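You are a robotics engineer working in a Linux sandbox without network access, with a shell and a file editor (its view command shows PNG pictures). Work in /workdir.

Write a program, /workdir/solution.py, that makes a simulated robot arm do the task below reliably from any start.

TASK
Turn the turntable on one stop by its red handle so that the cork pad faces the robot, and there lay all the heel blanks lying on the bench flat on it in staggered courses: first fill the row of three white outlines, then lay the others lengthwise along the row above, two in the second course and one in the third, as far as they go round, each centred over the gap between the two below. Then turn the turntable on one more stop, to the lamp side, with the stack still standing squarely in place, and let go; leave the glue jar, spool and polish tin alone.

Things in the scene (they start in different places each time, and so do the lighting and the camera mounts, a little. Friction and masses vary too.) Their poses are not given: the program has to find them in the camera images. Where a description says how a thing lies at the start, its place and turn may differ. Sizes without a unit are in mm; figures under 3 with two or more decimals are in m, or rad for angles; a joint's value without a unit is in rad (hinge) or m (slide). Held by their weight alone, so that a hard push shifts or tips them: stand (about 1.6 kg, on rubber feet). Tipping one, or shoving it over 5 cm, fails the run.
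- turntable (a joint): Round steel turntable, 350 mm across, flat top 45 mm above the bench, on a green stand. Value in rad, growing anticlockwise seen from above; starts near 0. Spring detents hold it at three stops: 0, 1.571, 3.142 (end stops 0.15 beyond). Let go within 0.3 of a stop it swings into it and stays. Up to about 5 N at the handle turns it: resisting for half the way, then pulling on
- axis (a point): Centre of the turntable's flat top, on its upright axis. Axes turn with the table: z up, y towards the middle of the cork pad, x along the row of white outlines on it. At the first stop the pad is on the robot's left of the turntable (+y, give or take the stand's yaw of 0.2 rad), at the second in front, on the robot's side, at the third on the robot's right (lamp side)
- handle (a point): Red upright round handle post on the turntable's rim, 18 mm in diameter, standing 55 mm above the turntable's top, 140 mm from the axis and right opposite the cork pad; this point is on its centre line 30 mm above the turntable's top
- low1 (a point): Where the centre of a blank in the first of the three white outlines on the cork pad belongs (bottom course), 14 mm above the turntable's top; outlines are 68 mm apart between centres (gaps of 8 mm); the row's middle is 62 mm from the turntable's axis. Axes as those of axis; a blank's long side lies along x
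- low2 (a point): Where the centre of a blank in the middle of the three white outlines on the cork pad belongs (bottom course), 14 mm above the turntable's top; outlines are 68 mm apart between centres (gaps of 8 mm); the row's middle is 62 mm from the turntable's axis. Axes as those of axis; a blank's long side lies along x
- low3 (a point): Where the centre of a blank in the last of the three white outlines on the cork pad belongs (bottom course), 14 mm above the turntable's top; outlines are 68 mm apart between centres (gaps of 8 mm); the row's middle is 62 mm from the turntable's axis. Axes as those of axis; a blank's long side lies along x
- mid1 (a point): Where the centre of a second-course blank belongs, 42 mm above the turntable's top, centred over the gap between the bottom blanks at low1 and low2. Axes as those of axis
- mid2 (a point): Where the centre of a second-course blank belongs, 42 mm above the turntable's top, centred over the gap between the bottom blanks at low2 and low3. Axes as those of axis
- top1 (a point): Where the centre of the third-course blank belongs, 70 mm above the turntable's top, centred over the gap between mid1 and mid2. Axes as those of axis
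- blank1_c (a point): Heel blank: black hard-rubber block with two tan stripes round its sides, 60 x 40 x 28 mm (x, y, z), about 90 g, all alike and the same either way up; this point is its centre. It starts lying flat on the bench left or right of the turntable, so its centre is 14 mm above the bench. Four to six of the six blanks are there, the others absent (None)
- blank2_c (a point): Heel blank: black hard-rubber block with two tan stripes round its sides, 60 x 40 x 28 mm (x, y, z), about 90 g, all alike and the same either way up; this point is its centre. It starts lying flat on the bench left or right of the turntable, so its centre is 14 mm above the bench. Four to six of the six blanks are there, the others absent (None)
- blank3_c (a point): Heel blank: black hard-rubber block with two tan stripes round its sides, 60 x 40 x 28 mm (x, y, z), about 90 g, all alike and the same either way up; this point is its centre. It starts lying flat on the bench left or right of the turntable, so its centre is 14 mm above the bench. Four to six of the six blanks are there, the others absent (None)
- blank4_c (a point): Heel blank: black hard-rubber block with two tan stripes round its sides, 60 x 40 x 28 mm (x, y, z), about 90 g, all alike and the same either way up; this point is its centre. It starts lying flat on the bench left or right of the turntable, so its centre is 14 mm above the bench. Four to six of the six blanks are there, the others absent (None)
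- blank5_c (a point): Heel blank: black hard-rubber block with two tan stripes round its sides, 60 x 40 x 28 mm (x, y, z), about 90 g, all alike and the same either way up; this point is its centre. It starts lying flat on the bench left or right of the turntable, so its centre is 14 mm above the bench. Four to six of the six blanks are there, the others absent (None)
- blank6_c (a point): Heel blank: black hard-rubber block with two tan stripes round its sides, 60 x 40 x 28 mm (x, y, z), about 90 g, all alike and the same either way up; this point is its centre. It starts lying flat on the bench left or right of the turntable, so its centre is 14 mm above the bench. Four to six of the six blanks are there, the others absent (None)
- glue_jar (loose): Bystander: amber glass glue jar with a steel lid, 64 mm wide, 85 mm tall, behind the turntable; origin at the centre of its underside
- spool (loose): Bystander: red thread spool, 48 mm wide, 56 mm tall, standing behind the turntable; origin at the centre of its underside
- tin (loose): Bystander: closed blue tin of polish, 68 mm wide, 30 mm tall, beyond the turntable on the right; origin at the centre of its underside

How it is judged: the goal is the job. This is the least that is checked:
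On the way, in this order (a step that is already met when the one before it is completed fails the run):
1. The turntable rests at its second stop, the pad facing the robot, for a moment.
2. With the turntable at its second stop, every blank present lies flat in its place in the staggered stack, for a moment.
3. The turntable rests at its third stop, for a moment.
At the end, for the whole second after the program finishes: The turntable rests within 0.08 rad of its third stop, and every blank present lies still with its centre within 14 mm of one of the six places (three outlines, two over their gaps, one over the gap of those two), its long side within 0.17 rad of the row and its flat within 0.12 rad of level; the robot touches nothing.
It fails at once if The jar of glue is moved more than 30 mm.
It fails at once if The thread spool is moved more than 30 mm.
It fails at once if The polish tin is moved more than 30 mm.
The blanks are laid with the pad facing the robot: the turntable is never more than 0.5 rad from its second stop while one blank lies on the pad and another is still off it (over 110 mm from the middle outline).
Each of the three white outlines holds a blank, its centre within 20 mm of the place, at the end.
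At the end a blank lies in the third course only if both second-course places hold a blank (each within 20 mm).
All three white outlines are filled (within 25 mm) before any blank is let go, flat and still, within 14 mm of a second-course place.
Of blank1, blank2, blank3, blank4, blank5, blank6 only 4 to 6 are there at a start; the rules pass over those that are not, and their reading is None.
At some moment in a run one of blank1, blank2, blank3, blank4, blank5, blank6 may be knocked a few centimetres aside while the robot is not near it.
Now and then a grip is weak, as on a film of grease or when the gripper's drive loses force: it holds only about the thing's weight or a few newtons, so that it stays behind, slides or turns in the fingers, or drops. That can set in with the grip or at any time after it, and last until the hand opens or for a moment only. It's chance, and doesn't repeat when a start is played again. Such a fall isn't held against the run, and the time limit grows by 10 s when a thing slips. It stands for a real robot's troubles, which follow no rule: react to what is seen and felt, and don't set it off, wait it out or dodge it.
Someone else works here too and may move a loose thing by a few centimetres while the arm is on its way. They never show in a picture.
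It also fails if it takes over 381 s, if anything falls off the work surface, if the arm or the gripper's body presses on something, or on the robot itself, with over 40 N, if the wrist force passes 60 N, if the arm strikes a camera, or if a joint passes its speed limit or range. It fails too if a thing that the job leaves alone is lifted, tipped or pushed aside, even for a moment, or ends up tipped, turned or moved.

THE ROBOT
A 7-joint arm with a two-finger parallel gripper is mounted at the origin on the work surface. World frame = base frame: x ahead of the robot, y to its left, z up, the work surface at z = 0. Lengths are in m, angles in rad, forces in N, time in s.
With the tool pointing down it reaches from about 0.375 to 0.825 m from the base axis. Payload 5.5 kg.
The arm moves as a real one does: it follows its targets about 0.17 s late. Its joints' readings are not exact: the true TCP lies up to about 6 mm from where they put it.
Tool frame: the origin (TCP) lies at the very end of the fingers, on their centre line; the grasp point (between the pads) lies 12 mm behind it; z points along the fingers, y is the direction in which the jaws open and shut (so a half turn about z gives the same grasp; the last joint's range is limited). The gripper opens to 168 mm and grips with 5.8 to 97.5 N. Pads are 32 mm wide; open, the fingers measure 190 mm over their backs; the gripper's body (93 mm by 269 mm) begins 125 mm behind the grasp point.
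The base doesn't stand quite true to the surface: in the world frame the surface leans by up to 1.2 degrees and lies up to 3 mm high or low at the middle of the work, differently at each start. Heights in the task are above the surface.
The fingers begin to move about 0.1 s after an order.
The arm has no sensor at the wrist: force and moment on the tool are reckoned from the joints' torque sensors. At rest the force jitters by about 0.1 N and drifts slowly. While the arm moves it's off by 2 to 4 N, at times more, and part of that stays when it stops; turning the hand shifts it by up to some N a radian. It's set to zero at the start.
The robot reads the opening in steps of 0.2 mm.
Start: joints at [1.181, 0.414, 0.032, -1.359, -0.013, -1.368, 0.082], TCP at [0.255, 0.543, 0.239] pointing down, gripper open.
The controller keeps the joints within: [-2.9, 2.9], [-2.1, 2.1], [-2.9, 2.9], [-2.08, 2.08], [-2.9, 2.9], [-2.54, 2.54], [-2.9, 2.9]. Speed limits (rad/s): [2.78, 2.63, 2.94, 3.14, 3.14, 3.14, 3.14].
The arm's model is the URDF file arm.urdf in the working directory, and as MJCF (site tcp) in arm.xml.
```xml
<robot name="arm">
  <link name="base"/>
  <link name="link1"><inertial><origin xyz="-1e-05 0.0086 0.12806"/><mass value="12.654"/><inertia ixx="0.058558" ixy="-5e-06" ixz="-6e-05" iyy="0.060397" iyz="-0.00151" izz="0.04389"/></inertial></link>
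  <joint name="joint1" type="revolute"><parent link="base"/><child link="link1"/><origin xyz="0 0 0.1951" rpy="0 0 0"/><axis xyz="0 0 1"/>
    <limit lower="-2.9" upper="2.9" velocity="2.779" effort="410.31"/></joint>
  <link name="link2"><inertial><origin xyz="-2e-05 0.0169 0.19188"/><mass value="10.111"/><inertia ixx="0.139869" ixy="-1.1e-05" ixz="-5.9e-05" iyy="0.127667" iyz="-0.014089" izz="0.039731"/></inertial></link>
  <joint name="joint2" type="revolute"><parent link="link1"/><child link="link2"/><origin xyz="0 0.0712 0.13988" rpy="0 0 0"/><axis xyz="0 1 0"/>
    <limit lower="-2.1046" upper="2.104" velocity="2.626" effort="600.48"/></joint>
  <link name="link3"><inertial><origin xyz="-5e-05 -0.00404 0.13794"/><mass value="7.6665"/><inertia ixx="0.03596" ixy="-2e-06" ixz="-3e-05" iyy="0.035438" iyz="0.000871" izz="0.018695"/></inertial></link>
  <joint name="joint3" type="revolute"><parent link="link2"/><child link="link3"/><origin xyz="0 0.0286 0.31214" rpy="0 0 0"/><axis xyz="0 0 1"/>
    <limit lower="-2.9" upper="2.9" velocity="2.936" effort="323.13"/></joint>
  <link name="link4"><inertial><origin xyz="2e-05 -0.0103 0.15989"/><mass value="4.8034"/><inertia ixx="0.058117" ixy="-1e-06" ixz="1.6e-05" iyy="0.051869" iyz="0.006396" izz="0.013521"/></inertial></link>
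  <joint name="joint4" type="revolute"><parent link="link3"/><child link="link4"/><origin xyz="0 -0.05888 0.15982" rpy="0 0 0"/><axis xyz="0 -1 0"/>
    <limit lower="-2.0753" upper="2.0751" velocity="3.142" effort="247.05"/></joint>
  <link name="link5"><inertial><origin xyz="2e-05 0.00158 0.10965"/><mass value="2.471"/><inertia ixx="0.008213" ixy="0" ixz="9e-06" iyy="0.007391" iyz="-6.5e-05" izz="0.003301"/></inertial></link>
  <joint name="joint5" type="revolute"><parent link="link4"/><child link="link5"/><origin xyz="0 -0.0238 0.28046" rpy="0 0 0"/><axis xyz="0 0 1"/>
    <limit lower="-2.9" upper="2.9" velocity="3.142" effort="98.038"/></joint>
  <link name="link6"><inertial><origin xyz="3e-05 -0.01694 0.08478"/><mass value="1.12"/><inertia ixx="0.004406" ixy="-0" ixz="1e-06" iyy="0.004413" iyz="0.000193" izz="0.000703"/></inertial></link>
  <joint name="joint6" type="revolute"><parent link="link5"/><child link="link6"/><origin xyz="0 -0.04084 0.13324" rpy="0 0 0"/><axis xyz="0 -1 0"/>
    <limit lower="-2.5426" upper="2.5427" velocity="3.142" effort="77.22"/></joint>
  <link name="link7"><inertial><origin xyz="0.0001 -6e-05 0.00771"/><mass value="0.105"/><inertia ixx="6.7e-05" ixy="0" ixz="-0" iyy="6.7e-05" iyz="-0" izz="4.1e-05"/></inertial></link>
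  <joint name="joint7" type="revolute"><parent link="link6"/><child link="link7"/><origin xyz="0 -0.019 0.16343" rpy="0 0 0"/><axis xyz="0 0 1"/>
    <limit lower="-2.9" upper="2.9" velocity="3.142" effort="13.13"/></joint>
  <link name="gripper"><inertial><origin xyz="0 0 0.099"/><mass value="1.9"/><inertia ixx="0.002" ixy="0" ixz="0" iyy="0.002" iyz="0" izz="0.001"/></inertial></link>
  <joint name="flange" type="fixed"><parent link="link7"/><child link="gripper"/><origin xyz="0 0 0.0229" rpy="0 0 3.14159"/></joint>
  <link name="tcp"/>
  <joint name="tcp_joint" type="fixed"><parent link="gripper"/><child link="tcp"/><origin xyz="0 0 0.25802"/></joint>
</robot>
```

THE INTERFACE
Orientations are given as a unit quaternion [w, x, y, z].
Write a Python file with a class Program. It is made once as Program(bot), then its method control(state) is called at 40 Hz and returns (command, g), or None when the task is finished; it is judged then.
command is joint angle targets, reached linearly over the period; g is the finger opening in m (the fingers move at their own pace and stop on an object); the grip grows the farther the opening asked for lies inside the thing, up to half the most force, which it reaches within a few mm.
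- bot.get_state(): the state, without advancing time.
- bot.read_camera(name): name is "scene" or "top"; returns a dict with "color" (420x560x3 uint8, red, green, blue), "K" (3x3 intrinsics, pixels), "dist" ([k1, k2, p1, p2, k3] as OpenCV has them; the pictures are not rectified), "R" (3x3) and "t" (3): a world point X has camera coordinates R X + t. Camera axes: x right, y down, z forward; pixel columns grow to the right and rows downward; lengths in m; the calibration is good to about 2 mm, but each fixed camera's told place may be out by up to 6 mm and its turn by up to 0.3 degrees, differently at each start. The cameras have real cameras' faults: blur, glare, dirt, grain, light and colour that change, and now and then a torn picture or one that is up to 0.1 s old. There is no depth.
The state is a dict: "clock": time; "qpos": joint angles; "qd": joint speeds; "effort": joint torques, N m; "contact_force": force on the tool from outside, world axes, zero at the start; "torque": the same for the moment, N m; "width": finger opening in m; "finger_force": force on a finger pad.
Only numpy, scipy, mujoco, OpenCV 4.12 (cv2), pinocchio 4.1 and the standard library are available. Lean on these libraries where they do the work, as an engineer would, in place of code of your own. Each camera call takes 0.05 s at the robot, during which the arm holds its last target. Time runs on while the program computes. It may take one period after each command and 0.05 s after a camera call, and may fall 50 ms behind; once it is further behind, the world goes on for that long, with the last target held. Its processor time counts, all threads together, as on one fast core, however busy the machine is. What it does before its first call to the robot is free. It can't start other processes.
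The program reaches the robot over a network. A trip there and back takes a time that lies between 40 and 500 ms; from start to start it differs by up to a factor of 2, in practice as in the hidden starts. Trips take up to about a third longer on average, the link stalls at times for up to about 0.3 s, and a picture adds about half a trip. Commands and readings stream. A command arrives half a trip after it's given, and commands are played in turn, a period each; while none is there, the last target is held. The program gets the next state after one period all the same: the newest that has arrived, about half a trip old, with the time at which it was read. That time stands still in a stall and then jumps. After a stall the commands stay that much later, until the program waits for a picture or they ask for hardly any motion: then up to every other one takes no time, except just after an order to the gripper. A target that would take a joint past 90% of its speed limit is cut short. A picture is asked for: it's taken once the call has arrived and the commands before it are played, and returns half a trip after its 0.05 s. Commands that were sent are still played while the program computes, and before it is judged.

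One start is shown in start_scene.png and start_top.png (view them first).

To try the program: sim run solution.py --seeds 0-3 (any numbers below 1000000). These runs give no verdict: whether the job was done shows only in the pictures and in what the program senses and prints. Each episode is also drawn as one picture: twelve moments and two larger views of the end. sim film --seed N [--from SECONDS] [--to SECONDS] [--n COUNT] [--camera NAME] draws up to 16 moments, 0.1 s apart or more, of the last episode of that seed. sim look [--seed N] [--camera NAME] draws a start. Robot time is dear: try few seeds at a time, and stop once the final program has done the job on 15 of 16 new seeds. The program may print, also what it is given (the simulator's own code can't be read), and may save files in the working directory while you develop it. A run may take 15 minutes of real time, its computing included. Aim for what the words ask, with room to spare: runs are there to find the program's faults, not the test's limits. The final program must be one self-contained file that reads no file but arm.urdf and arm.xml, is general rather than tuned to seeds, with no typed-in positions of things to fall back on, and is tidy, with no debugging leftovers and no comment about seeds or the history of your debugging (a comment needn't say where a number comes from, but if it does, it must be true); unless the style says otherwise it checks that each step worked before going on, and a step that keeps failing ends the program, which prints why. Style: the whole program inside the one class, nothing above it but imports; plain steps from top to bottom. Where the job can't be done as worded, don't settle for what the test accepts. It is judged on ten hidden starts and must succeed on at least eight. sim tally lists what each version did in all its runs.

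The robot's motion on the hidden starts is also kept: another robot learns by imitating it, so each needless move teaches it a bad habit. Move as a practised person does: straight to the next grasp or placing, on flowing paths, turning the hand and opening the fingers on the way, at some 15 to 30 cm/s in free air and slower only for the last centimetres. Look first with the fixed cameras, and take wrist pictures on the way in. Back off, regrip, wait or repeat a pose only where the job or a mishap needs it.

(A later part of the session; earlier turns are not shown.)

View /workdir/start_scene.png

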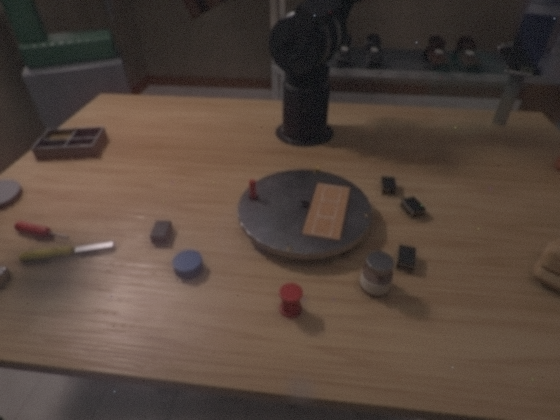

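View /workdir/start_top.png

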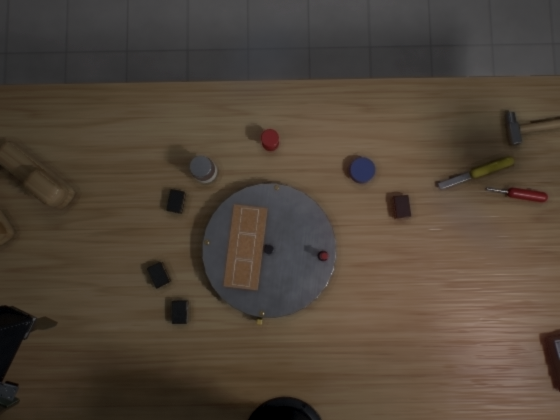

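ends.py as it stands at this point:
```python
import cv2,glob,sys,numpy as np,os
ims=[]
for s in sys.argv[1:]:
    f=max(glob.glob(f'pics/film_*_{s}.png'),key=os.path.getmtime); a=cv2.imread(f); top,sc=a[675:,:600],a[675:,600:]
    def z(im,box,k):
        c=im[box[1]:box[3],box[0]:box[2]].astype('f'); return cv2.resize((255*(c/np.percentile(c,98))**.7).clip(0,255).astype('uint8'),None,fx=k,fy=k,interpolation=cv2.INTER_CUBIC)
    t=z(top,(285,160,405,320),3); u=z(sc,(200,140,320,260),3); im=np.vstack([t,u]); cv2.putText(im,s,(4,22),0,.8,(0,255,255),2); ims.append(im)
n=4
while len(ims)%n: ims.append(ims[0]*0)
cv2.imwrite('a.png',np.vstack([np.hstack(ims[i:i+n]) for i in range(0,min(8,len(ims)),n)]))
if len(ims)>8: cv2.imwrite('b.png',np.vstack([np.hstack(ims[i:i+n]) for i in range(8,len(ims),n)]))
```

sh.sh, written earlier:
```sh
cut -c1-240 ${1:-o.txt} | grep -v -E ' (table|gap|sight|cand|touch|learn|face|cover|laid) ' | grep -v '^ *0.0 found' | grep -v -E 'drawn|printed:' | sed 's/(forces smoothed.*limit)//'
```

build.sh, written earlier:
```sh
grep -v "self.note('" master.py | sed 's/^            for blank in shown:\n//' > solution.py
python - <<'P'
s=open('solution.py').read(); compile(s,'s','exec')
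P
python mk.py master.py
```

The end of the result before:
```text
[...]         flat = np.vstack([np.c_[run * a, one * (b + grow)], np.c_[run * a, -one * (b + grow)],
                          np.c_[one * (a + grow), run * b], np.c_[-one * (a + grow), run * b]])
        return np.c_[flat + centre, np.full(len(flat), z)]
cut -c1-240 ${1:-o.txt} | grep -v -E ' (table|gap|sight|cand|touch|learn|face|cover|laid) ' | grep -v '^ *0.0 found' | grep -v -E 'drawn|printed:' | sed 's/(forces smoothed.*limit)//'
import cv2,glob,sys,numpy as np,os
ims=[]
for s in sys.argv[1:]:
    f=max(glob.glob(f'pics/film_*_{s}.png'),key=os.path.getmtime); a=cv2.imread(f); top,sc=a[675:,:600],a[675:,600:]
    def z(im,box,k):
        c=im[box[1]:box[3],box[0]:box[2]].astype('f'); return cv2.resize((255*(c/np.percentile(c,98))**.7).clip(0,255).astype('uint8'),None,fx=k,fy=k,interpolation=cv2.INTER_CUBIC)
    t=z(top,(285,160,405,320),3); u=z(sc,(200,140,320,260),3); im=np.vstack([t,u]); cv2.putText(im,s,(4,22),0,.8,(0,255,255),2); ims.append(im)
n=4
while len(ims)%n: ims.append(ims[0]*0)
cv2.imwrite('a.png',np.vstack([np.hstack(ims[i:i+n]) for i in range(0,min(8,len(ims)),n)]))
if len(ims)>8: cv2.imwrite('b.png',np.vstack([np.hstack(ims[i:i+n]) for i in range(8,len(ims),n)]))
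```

```bash
cd /workdir && cp solution.py v7.py && sim run solution.py --seeds 500-507 > o5.txt 2>&1; sh sh.sh o5.txt; python ends.py 500 501 502 503 504 505 506 507
```

```text
seed 500: ran (58.31 s, 1.08 s of it while the program computed)
  peaks : {'wrist_N': 18.06, 'joint_speed': 0.74}; upsets: ['blank1 was moved 22 mm at 5.1 s']
    0.0 s: 6 blanks found
    8.8 s: a blank is not where it was
    56.5 s: done: turned by 3.14 rad, blanks seen within 7 mm
seed 501: ran (45.27 s, 0.82 s of it while the program computed)
  peaks : {'wrist_N': 18.74, 'joint_speed': 0.71}; upsets: ['blank6 knocked at 13.1 s']
    0.0 s: 4 blanks found
    15.8 s: a blank is not where it was
    43.1 s: done: turned by 3.13 rad, blanks seen within 6 mm
seed 502: stopped at 32.15 s: the force at the wrist passed 60 N (32.15 s, 1.18 s of it while the program computed)
  peaks : {'wrist_N': 68.59, 'joint_speed': 0.65}; upsets: ['blank1 was moved 20 mm at 3.4 s']
    0.0 s: 6 blanks found
    6.3 s: a blank is not where it was
    12.7 s: a blank is not where it was
    24.5 s: the stack has been disturbed
seed 503: ran (43.96 s, 0.9 s of it while the program computed)
  peaks : {'wrist_N': 22.32, 'joint_speed': 0.59}
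    0.0 s: 4 blanks found
    42.2 s: done: turned by 3.13 rad, blanks seen within 4 mm
seed 504: ran (40.43 s, 0.77 s of it while the program computed)
  peaks : {'wrist_N': 18.88, 'joint_speed': 0.67}
    0.0 s: 4 blanks found
    38.7 s: done: turned by 3.14 rad, blanks seen within 6 mm
seed 505: ran (66.36 s, 1.4 s of it while the program computed)
  peaks : {'wrist_N': 19.5, 'joint_speed': 0.7}; upsets: ['blank6 knocked at 28.7 s']
    0.0 s: 6 blanks found
    30.9 s: the stack has been disturbed
    64.6 s: done: turned by 3.12 rad, blanks seen within 4 mm
seed 506: ran (76.22 s, 1.27 s of it while the program computed)
  peaks : {'wrist_N': 17.29, 'joint_speed': 0.7}; upsets: ['blank1 was moved 34 mm at 4.7 s', 'blank6 knocked at 34.0 s']
    0.0 s: 5 blanks found
    5.6 s: a blank is not where it was
    39.8 s: the stack has been disturbed
    40.9 s: a blank has to be put down on the open bench first
    74.0 s: done: turned by 3.14 rad, blanks seen within 2 mm
seed 507: ran (61.88 s, 1.28 s of it while the program computed)
  peaks : {'wrist_N': 17.36, 'joint_speed': 0.71}; upsets: ['blank4 knocked at 17.0 s']
    0.0 s: 6 blanks found
    18.5 s: the stack has been disturbed
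    60.2 s: done: turned by 3.14 rad, blanks seen within 4 mm
8 run
```

```bash
cd /workdir && cp a.png ends500.png; sim film --seed 502 --from 10 --to 32.2 --n 16 --camera top; ls -t pics | head -3; cat build.sh; cat dev.py | head -60; grep -n "self.note('" master.py
```

View /workdir/a.png

```text
picture: /workdir/pics/part_6_502.png
part_6_502.png
film_141_507.png
film_141_506.png
grep -v "self.note('" master.py | sed 's/^            for blank in shown:\n//' > solution.py
python - <<'P'
s=open('solution.py').read(); compile(s,'s','exec')
P
python mk.py master.py
import itertools
from types import SimpleNamespace

import cv2
import mujoco
import numpy as np
from scipy.ndimage import convolve1d
from scipy.optimize import least_squares
from scipy.special import softmax


class Program:
    """Turns the pad to the robot, stacks the heel blanks on it and turns it on to the lamp side.

    All places are in the bench frame: the world frame levelled to the bench, as the top camera sees it.
    A thing's pose is (x, y, yaw). The hand's pose is (x, y, z, yaw), pointing down, with the width of
    its pads along yaw and its jaws across it. The steps are generators that yield one command a period.
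    """

    PERIOD = 0.025
    BLANK, ON_SIDE = np.array([0.060, 0.040, 0.028]), np.array([0.060, 0.028, 0.040])
    TABLE_RADIUS, TABLE_TOP = 0.175, 0.045
    HANDLE_ARM, HANDLE_TOP = 0.140, 0.100
    ROW, STUD_ARM = 0.062, 0.164
    FOOT_RADIUS = 0.107
    PAD, OUTLINES = (0.214, 0.090), (0.200, 0.044)
    PLACES = [(-0.068, 0), (0.068, 0), (0.0, 0), (-0.034, 1), (0.034, 1), (0.0, 2)]  # along the row, course
    BETWEEN = {2: (0, 1), 3: (0, 2), 4: (2, 1), 5: (3, 4)}  # the two blanks that a place is centred on
    FINGER_WIDTH, FINGER_THICKNESS, FINGER_BOW = 0.032, 0.011, 0.007
    TIP_HEIGHT = 0.010  # of the fingertips above the underside of a held blank
    SQUEEZE = 0.0003  # about 11 N: a blank slides in the fingers before it can be pressed down hard
    RELEASE_PLAY = 0.006
    FAST, RISE, SINK, SET, SLOW = 0.28, 0.20, 0.13, 0.09, 0.04  # m/s
    SPIN = 1.7  # rad/s
    PATCH_STEP = 0.003
    FAINT_FACE, CLEAR_FACE = 1.4, 2.2  # face scores; a perfect one is 4

    def __init__(self, bot):
        cv2.setNumThreads(1)
        self.bot = bot
        self.model = mujoco.MjModel.from_xml_path("arm.xml")
        self.data = mujoco.MjData(self.model)
        self.bench_turn, self.bench_origin, self.scene_fix = np.eye(3), np.zeros(3), np.zeros(6)
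        # The errors between hand and eye: seven joint offsets, the top camera's shift and its turn.
        self.hand_eye = np.zeros(13)
        self.hand_eye_doubt = np.diag(np.repeat([0.0025, 0.003, 0.0025], [7, 3, 3]) ** 2)
        self.stack_doubted = False  # the last picture showed a change in the stack
        self.felt = []  # the hand's place and the upward force on it, along the last loaded move
        self.blanks, self.bystanders, self.views = [], [], {}
        self.lost = []  # where each blank that is being sought was last known to be
        self.missed = []  # blanks that were thought to be seen, but were not there to be gripped
        self.mishaps = 0
        self.elbow = 0.0  # the least that joint 3 is to swing the elbow out by
        self.steps = self.job()

    def control(self, state):
        self.state = state
        try:
            return next(self.steps, None)
        except RuntimeError as why:
168:            self.note('plan', plan.blank.pose, plan.place, plan.turn, plan.shift, plan.play, plan.room)
262:        self.note('touch', heights[push > 6].max(initial=0.0), push.max(), push[heights > .005].max())
495:        self.note('learn', surprise * 1000, np.sqrt(spread) * 1000)
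690:        self.note('table', (pose - self.table) * [10000, 10000, 1000])
743:                    self.note('laid', [np.round((blank.pose - self.place_pose(k)[0])[:2] * 1000, 1) for k in range(3) if self.distance(blank.pose, self.place_pose(k)[0]) < .03], self.wrap(blank.pose[2] - self.table[2]))
771:        self.note('face', blank.base, scores.max(), (pose - blank.pose) * 1000)
788:            self.note('cover', gain * 1e6, blank.base, (pose - blank.pose) * 1000)
835:        self.note('gap', blank.base, float(slit), float(bare))
934:            self.note('sight', blank is target, shift * 1000, float(match[i, j]), float(match[border, border]))
1067:                self.note('found', pose, 0.)
1103:        self.note('scand', best, pose, base, darker)
1130:        self.note('tcand', best, blank.pose, blank.base, np.sort([f for f, _ in fits])[::-1][1:4])
1170:        self.note('cand', pose, steps[:, 0], grey, dark, patchiness, borne_out)
```

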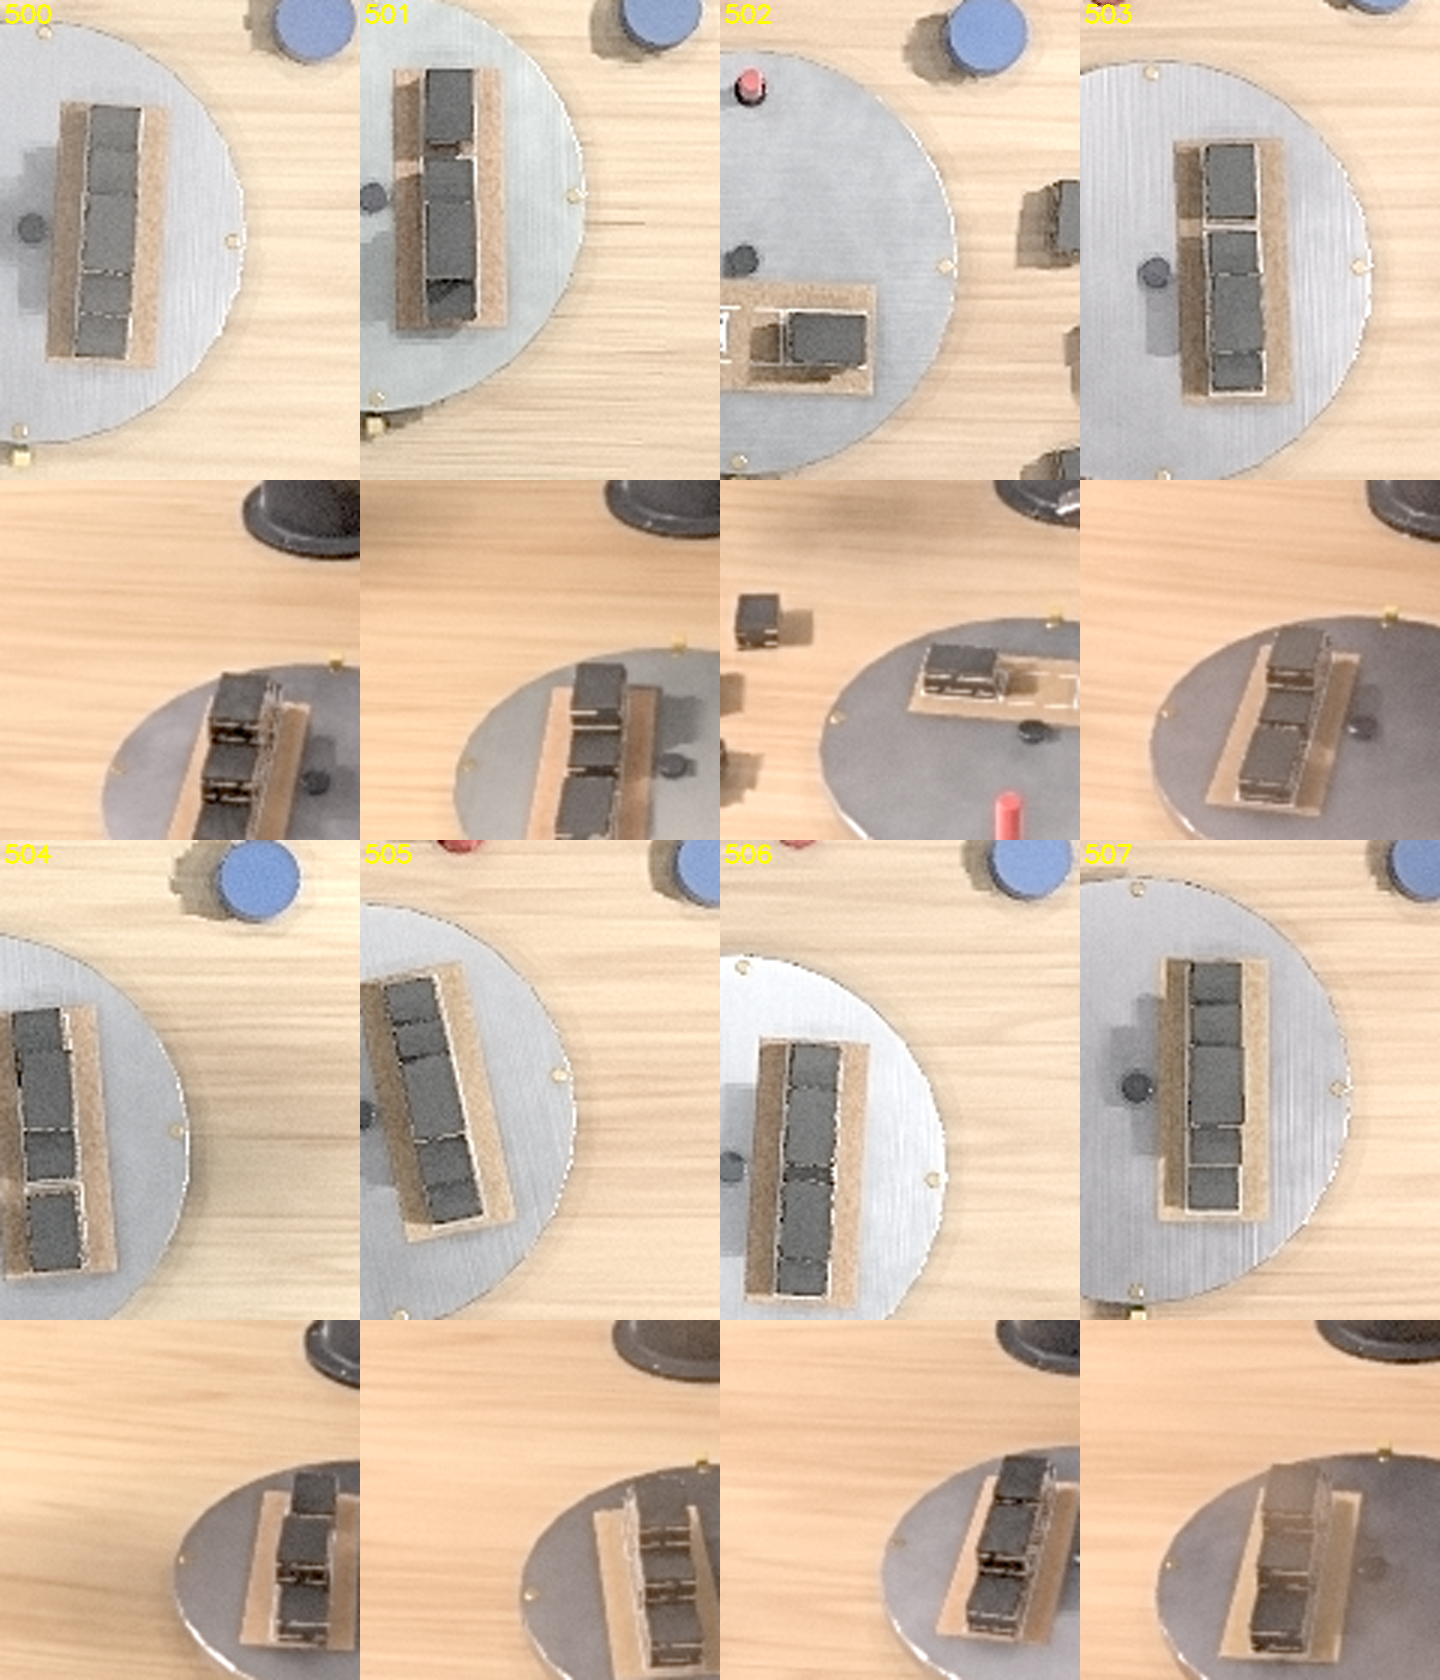

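View /workdir/pics/part_6_502.png

```bash
cd /workdir && sim run dev.py --seeds 502 > o.txt 2>&1; cut -c1-200 o.txt; ls -t data | head -2; cat mk.py; cat fin.py
```

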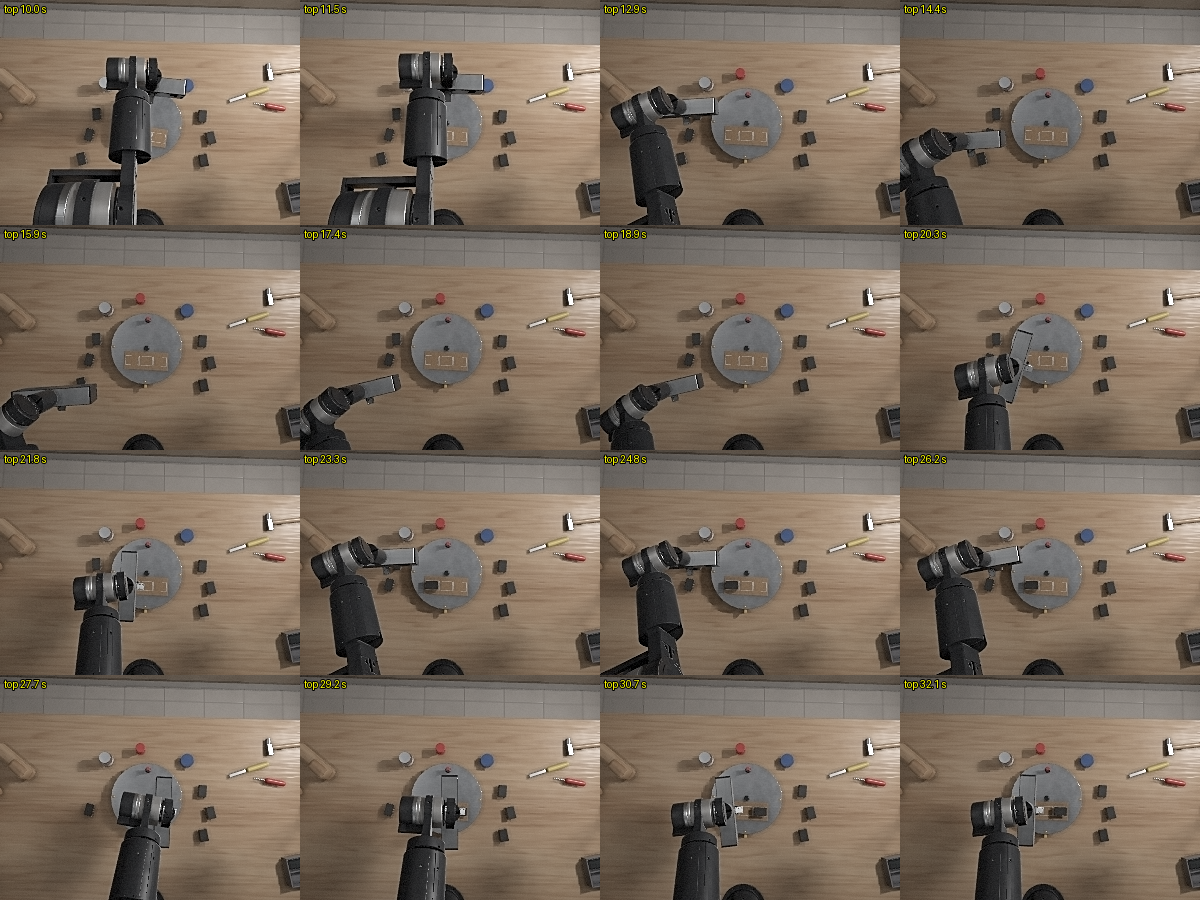

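```text
seed 502: stopped at 88.93 s: the force at the wrist passed 60 N (88.93 s, 7.8 s of it while the program computed)
  peaks (forces smoothed over 0.04 s; joint_speed as a share of its limit): {'wrist_N': 66.89, 'joint_speed': 0.72}; upsets: ['blank1 was moved 20 mm at 3.0 s', 'blank2 knocked at 53.8 s']
  printed:
    file 0.5878
    0.0 learn -0.7424 5.3599
    0.0 cand [0.352  0.3127 0.2586] [1.69   1.8269 2.1505 2.0527] 0.6215 0.8692 0.0176 True
    0.0 found [0.352  0.3127 0.2586] 0.0
    0.0 cand [0.5736 0.2675 0.0387] [1.6831 1.7618 2.069  1.7512] 0.5398 0.7972 0.1851 True
    0.0 found [0.5736 0.2675 0.0387] 0.0
    0.0 cand [ 0.4703  0.2799 -0.2318] [1.6878 2.017  2.1006 1.6919] 0.63 0.6754 0.0119 True
    0.0 found [ 0.4703  0.2799 -0.2318] 0.0
    0.0 cand [ 0.3576 -0.2893  0.2398] [0.3172 1.7192 1.7846 1.5643] 0.2987 1.1742 0.3155 True
    0.0 found [ 0.3576 -0.2893  0.2398] 0.0
    0.0 cand [ 0.4678 -0.3246  0.4031] [-0.0056  1.2389  1.259   1.2531] 0.2194 0.9322 0.1743 True
    0.0 found [ 0.4678 -0.3246  0.4031] 0.0
    0.0 cand [ 0.5754 -0.2825 -0.0209] [0.4538 0.8685 0.9322 0.4976] 0.1127 0.5635 0.1975 True
    0.0 found [ 0.5754 -0.2825 -0.0209] 0.0
    0.0 cand [0.3365 0.3452 0.2367] [0.3314 0.3223 0.3162] -0.0485 0.4071 0.0606 False
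    0.0 6 blanks found
    5.9 table [ 0.48    0.     30.1111]
    5.9 learn -4.263 4.951
    5.9 table [ 0.48  0.   -0.36]
    5.9 a blank is not where it was
    5.9 table [0.32 0.   1.28]
    5.9 scand 0.1477 [0.6331 0.1132 2.4309] 0.045 -0.2532
    5.9 cand [0.5738 0.248  0.0911] [1.0613 0.9929 1.4275 1.084 ] 0.3368 0.448 0.1557 True
    5.9 found [0.5738 0.248  0.0911] 0.0
    5.9 table [ 0.32  0.   -2.64]
    10.2 table [  0.       0.8    -29.7511]
    10.2 learn 4.0817 3.8614
    10.6 plan [0.5738 0.248  0.0911] 1 0.0 0 0.013 0.013
    12.5 sight False [4.1709 4.3406 0.    ] 0.8482 0.7434
    12.5 sight True [-0.0893  1.3334  0.    ] 0.8771 0.8771
    12.5 sight False [3.6863 3.9023 0.    ] 0.8288 0.7322
    12.5 sight True [-0.1025  1.7143  0.    ] 0.8749 0.8726
    12.5 a blank is not where it was
    14.8 table [  0.       0.     -18.4178]
    14.8 scand 0.197 [0.6218 0.1211 2.4874] 0.045 -0.2241
    14.8 cand [ 0.4705  0.2798 -0.2479] [1.6482 2.0089 2.142  1.4888] 0.5882 0.6792 0.0162 True
    14.8 found [ 0.4705  0.2798 -0.2479] 0.0
    14.8 table [0.128 0.128 1.28 ]
    14.8 plan [0.3521 0.3117 0.2482] 1 0.0 0 0.013 0.013
    16.9 sight True [0.0827 0.5739 0.    ] 0.97 0.97
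    16.9 sight False [-0.2332 -0.6412  0.    ] 0.9753 0.9753
    18.3 table [ 0.128 -0.128 -0.72 ]
    21.0 touch 0.0 1.0226 1.0226
    21.0 plan [0.5736 0.2486 0.0703] 0 0.0 0 0.013 0.013
    22.9 sight True [0.9563 0.938  0.    ] 0.8855 0.8855
    22.9 sight False [1.4308 4.0693 0.    ] 0.8698 0.8086
    24.2 table [ 0.   0.  -2.8]
    24.2 face 0.045 3.2638 [ -3.0585   6.2047 140.5482]
    24.2 table [-0.128  0.128 -0.88 ]
    24.2 face 0.045 2.7713 [-1.5385  3.3111 15.7796]
    24.2 laid [array([-1.1,  0.2])] 0.0134
    24.2 learn -0.8799 1.5711
    24.2 learn 1.3181 1.7756
    27.4 touch 0.0 0.4583 0.4583
    27.4 plan [ 0.5753 -0.2827 -0.0081] 2 0.0 0 0.013 0.013
    29.3 sight False [-1.1105  3.5625  0.    ] 0.8511 0.8112
    29.3 sight True [ 1.3677 -0.1789  0.    ] 0.969 0.969
    30.6 table [-0.192   0.48    5.9022]
    30.6 face 0.045 3.6628 [ 0.6388 -0.4468  6.0334]
    30.6 face 0.045 3.2974 [-0.2253 -0.6909 16.0434]
    30.6 laid [array([-0.4,  1. ])] 0.0424
    30.6 learn -0.063 1.2189
    30.6 learn -1.4658 1.4397
    33.7 touch 0.0017 14.2872 2.4067
    33.8 plan [ 0.4703  0.2802 -0.2495] 4 0.0 0 0.013 0.013
    35.8 sight True [ 0.9281 -0.422   0.    ] 0.9652 0.9652
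    37.2 table [-0.192  0.48   0.8  ]
    37.2 face 0.045 3.2531 [  -3.5468    2.4584 -178.4368]
    37.2 face 0.045 3.0919 [-0.6491  4.4976 -8.0157]
    37.2 face 0.045 3.2091 [ -5.7429   4.7488 -17.6045]
    37.2 table [-0.32   0.352  0.4  ]
    37.2 face 0.045 3.0978 [  -2.702     2.3011 -147.3607]
    37.2 face 0.045 3.1237 [ -0.1638   4.3879 -29.6619]
    37.2 face 0.045 3.151 [-5.074   4.6383 -3.6399]
    37.2 the stack has been disturbed
    37.2 table [0.   0.32 0.32]
    37.2 face 0.045 3.0751 [-6.21100e-01  9.90000e-03 -2.47298e+01]
    37.2 face 0.045 3.1252 [-0.2931  0.1359 -3.5171]
    37.2 face 0.045 3.3377 [-0.677  -0.0833 12.2417]
    38.4 plan [0.4688 0.0664 1.3964] 1 0.0 0 0.013 0.013
    41.1 face 0.045 2.7555 [-0.9154  0.5751 57.0229]
    42.4 the fingers did not close on a blank
    44.0 table [0.    0.192 3.68 ]
    44.0 scand 0.1532 [4.2610e-01 1.1000e-03 1.5643e+00] 0.045 0.0582
    44.0 tcand 2.5398 [0.4621 0.0792 1.6619] 0.045 [2.4675 1.7691 1.6855]
    44.0 table [-0.48  -0.192 -1.84 ]
    44.0 face 0.045 2.9021 [-2.6911 -1.5871 70.4482]
    44.0 face 0.045 1.4454 [-2.1854 -0.1103 42.7059]
    44.0 face 0.045 2.3638 [ -2.3158  15.7863 157.0591]
    44.0 table [ 0.576  0.128 -1.52 ]
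    44.0 face 0.045 3.2268 [ -0.4806  -0.155  -50.4089]
    44.0 face 0.045 3.5766 [ -1.3186   0.8732 -16.2591]
    44.0 face 0.045 3.4653 [   0.7562   -7.8767 -101.1681]
    44.0 the stack has been disturbed
    44.0 table [ 0.32   0.192 -0.56 ]
    44.0 face 0.045 3.4893 [-0.6628 -0.2004 20.2293]
    44.0 face 0.045 3.2095 [ 0.1376 -0.5031 20.8106]
    44.0 face 0.045 2.7589 [-0.3151  1.024  23.7645]
    44.0 table [0.48  0.256 0.72 ]
    44.0 face 0.045 3.5836 [-0.3983 -0.3064  6.3105]
    44.0 face 0.045 3.533 [ 0.089  -0.5141 20.8285]
    44.0 face 0.045 3.2764 [ -0.0995   0.2807 -11.5534]
    44.0 the stack has been disturbed
    44.0 table [0.448 0.192 1.28 ]
    44.0 face 0.045 3.129 [ 1.4255 -3.1344 -1.9719]
    44.0 face 0.045 3.1313 [  5.7229  -6.2554 -36.4897]
    44.0 face 0.045 2.4873 [  5.64    -5.2202 -29.7615]
    44.0 table [-0.672 -0.128 -0.76 ]
    44.0 face 0.045 2.8992 [ -2.0286  -1.491  145.7964]
    44.0 face 0.045 1.9066 [ -0.3942 -28.4736  -2.8879]
    44.0 face 0.045 2.4128 [ -3.752   23.9399 184.4525]
    44.0 gap 0.045 -0.0 0.0
    44.0 the stack has been disturbed
    44.0 table [0.064 0.352 0.08 ]
    44.0 scand 0.1578 [0.5923 0.1539 2.7925] 0.045 -0.2583
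    44.0 tcand 2.8561 [0.4628 0.0708 1.729 ] 0.045 [2.6531 2.0834 1.9106]
    44.0 plan [0.4628 0.0708 1.729 ] 1 0.0 0 0.013 0.013
    49.9 face 0.045 2.7822 [-1.0201 -0.3538 92.1769]
    51.2 the fingers did not close on a blank
    52.9 table [0.32   0.     7.7333]
    52.9 scand 0.1684 [0.584  0.1567 2.8645] 0.045 -0.2518
    52.9 tcand 1.8546 [ 4.6590e-01 -7.0000e-04  1.6208e+00] 0.073 [1.728  1.6189 1.6127]
    55.1 table [0.128 0.128 0.48 ]
    55.1 scand 0.1715 [0.4772 0.1556 0.3491] 0.045 0.0674
    55.1 tcand 3.0438 [0.4948 0.009  2.002 ] 0.045 [2.8977 2.6834 2.6074]
    55.1 table [ 0.192  0.    -0.8  ]
    55.1 face 0.045 3.2568 [   2.7403   -2.5441 -115.3429]
    55.1 face 0.045 2.5083 [ 28.7511   9.1099 260.9532]
    55.1 face 0.045 3.0464 [-0.4847  1.6911 15.8177]
    55.1 table [ 0.32   0.128 -2.   ]
    55.1 face 0.045 3.3864 [  2.7828  -2.27   -96.5642]
    55.1 face 0.045 2.6029 [ 28.9244   8.8341 262.1987]
    55.1 face 0.045 3.1211 [-0.7263  1.7021 13.1818]
    55.1 the stack has been disturbed
    55.1 table [0.32  0.128 2.56 ]
    55.1 scand 0.155 [0.459  0.1488 0.4336] 0.045 0.1544
    55.1 tcand 1.3893 [0.4674 0.0562 2.2791] 0.045 [1.2989 1.1444 1.0385]
    55.1 table [ 0.32  0.   -0.56]
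    55.1 scand 0.1479 [ 0.5609  0.1623 -0.162 ] 0.045 -0.0782
    55.1 cand [ 0.3547  0.0329 -1.6929] [0.7399 1.3354 0.0787] 0.0827 0.6775 0.4404 False
    55.1 cand [0.4159 0.1262 1.3226] [0.4734 0.3555] 0.1658 0.1382 0.2581 False
    55.1 cand [0.3651 0.0774 0.6649] [ 0.5974 -0.2053  0.5223] 0.0868 0.4068 0.4216 False
    55.1 cand [0.4811 0.174  0.9473] [0.4007 0.6058] 0.2013 0.1655 0.4143 False
    55.1 cand [0.5547 0.1769 0.297 ] [0.5001 0.565 ] 0.1899 0.2854 0.4106 True
    55.1 cand [ 0.5961  0.16   -0.1236] [0.315  0.2509] -0.0397 0.3828 0.2573 True
    55.1 cand [ 0.4951  0.2069 -0.02  ] [ 0.5296 -0.726   0.2112  0.0717] -0.0282 0.1054 0.3824 True
    55.1 tcand 2.0091 [0.4651 0.0606 2.2162] 0.045 [1.6785 1.4329 1.3627]
    55.1 table [ 0.    -0.128  0.48 ]
    55.1 face 0.045 3.4075 [  2.3875  -2.5359 -92.2739]
    55.1 face 0.045 3.2746 [-0.2513  1.2719 29.2502]
    55.1 face 0.045 2.7313 [  -1.9984    5.8869 -231.3418]
    55.1 plan [0.4946 0.0103 2.031 ] 2 0.0 0 0.013 0.013
    63.0 the fingers did not close on a blank
    64.7 table [-0.128  0.    -0.48 ]
    64.7 scand 0.0665 [ 0.6595 -0.1433  0.3491] 0.0 -0.3059
    64.7 tcand 2.0045 [0.4708 0.0505 2.2191] 0.073 [1.6985 1.3812 1.2721]
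    66.7 table [0.   0.   0.32]
    66.7 scand 0.1955 [0.5793 0.158  2.8771] 0.045 -0.1808
    66.7 tcand 2.6177 [0.4629 0.0687 1.5697] 0.073 [1.7506 1.4518 1.3118]
    66.7 table [ 0.128  0.128 -0.48 ]
    66.7 face 0.045 2.8989 [  0.083   -0.3104 -18.3925]
    66.7 face 0.073 3.1856 [ -0.2741  -0.7264 159.1074]
    66.7 plan [0.4627 0.068  1.7283] 2 0.0 0 0.013 0.013
    70.5 face 0.045 2.6311 [ 0.37   0.121 -0.591]
    71.8 the fingers did not close on a blank
    73.3 table [0.    0.128 0.48 ]
    73.3 scand 0.2046 [0.5877 0.1554 2.804 ] 0.045 -0.2524
    73.3 tcand 1.1371 [0.4959 0.0102 2.022 ] 0.045 [1.1035 0.8225 0.7764]
    75.1 table [-0.256  0.128  0.16 ]
    75.1 scand 0.1733 [0.5907 0.1545 2.7925] 0.045 -0.1866
    75.1 tcand 1.2678 [ 0.4697 -0.0655  1.5457] 0.073 [1.2552 1.008  0.9344]
    75.1 table [0. 0. 0.]
    75.1 scand 0.1736 [0.5876 0.1555 2.804 ] 0.045 -0.2524
    75.1 cand [0.3602 0.0299 1.229 ] [0.6685 1.2741] 0.1603 0.7942 0.3153 False
    75.1 found [0.3602 0.0299 1.229 ] 0.0
    75.1 table [ 0.    0.   -1.28]
    75.1 face 0.045 3.0992 [-0.3373 -0.4553 -0.5885]
    75.1 face 0.045 3.3851 [-8.620000e-02  1.528100e+00 -2.069525e+02]
    75.1 plan [0.463  0.0681 1.7771] 1 0.0 0 0.013 0.013
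    78.6 sight False [-0.4389 -0.2782  0.    ] 0.9282 0.9282
    80.0 face 0.045 2.5786 [0.3185 1.4435 5.6627]
    82.3 touch 0.0167 8.3073 7.6982
    82.3 face 0.045 2.7761 [-0.1663  0.5606 -5.6708]
    82.3 plan [ 0.4703  0.2802 -0.2495] 2 0.0 0 0.013 0.013
    84.2 sight True [2.6066 0.1476 0.    ] 0.9566 0.9482
    85.6 table [0.     0.     7.8222]
    85.6 face 0.045 3.1261 [-0.5817 -0.9841 -7.8236]
    85.6 face 0.045 2.9673 [ 1.2912  9.4065 92.4006]
    85.6 table [-0.128  0.    -3.44 ]
    85.6 face 0.045 3.2478 [-0.2688 -1.1859  5.9943]
    85.6 face 0.045 2.2802 [ 1.6439  8.8085 34.1757]
    85.6 the stack has been disturbed
    85.6 table [ 0.32  0.   -2.  ]
    85.6 face 0.045 3.4976 [-1.9974 -0.2334 93.0388]
    85.6 face 0.045 3.478 [-2.1878  2.7271 98.6285]
seed 502 drawn, picture: /workdir/pics/film_142_502.png
1 run
r0.5878.pkl
ry404.pkl
import sys
src=open(sys.argv[1]).read()
open('dev.py','w').write(src+'''

import pickle, time, os
_P=Program
class _Bot:
    def __init__(s,bot,p): s.b=bot; s.p=p
    def get_state(s): return s.b.get_state()
    def read_camera(s,n):
        r=s.b.read_camera(n); s.p.shots.append(dict(name=n,shot=r,t=s.b.get_state()['clock'],q=s.p.q.copy(),opening=s.p.opening,pose=np.copy(getattr(s.p,'pose',0)),cal=(s.p.bench_turn,s.p.bench_origin,s.p.scene_fix),table=np.copy(getattr(s.p,'table',0)),blanks=[(b.pose.copy(),b.base,b.on_side) for b in s.p.blanks])); s.p.put('shot',s.p.shots[-1]); return r
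class Program(_P):
    def __init__(s,bot):
        s.shots=[]; s.log=[]; s.notes=[]
        super().__init__(_Bot(bot,s))
    def note(s,*a):
        print('%.1f'%s.state['clock'],*[np.round(x,4) if isinstance(x,(np.ndarray,float,np.floating)) else x for x in a])
    def put(s,kind,x):
        if not hasattr(s,'f'):
            key='%.4f'%abs(s.shots[0]['shot']['t'][1]); s.f=open('/workdir/data/r%s.pkl'%key,'wb'); print('file',key)
        pickle.dump((kind,x),s.f); s.f.flush()
    def control(s,st):
        r=super().control(st)
        if r is not None: s.put('log',(st,r[0].copy(),r[1],s.pose.copy()))
        return r
''')
from ld import *; from solution import *; import sys
P=Program(None); ims=[]
for key in sys.argv[1:]:
    key,_,t=key.partition('@'); sh,_=load(key); T=[s for s in sh if s['name']=='top']; s=min(T,key=lambda s:abs(s['t']-float(t or 999)))
    P.bench_turn,P.bench_origin,P.scene_fix=sh[-1]['cal']; P.q=s['q']; P.opening=.04; v=P.view('top',s['shot']); P.table=s['table']; P.blanks=[P.Blank(*b) for b in s['blanks']]; P.pose=s['pose']
    P.note=lambda *a:0; P.track_table(v,False)
    c=P.place_pose(2)[0]; N,M=480,280; g=P.carry(c,P.grid(np.linspace(-.07,.07,M),np.linspace(-.12,.12,N),.085)[...,[1,0,2]].reshape(-1,3)*[1,-1,1]).reshape(M,N,3)
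    col=s['shot']['color'][...,::-1].astype('f'); im=cv2.remap(col,P.project(v,g),None,cv2.INTER_CUBIC); im=(255*(im.clip(0)/np.percentile(im,97))**.7).clip(0,255).astype('uint8')
    for k in range(len(s['blanks'])):
        p,b=P.place_pose(k); q=P.carry(p,[[x,y,b+.028] for x in(-.03,.03) for y in (-.02,.02)]); q=v.eye+(q-v.eye)*((.085-v.eye[2])/(q[:,2:]-v.eye[2]))
        l=P.carry([0,0,-c[2]],q-[c[0],c[1],0])
        for x,y,_ in l: cv2.drawMarker(im,(int((x+.12)/.24*N),int((.07-y)/.14*M)),[(0,255,0),(0,255,255),(255,0,255)][P.PLACES[k][1]],0,7)
    cv2.putText(im,'%s n=%d t=%.0f a=%.3f'%(key,len(s['blanks']),s['t'],P.table[2]-sh[2]['table'][2]),(4,16),0,.5,(255,255,255)); ims.append(im)
while len(ims)%4: ims.append(im*0)
cv2.imwrite('a.png',np.vstack([np.hstack(ims[i:i+4]) for i in range(0,len(ims),4)]))
```

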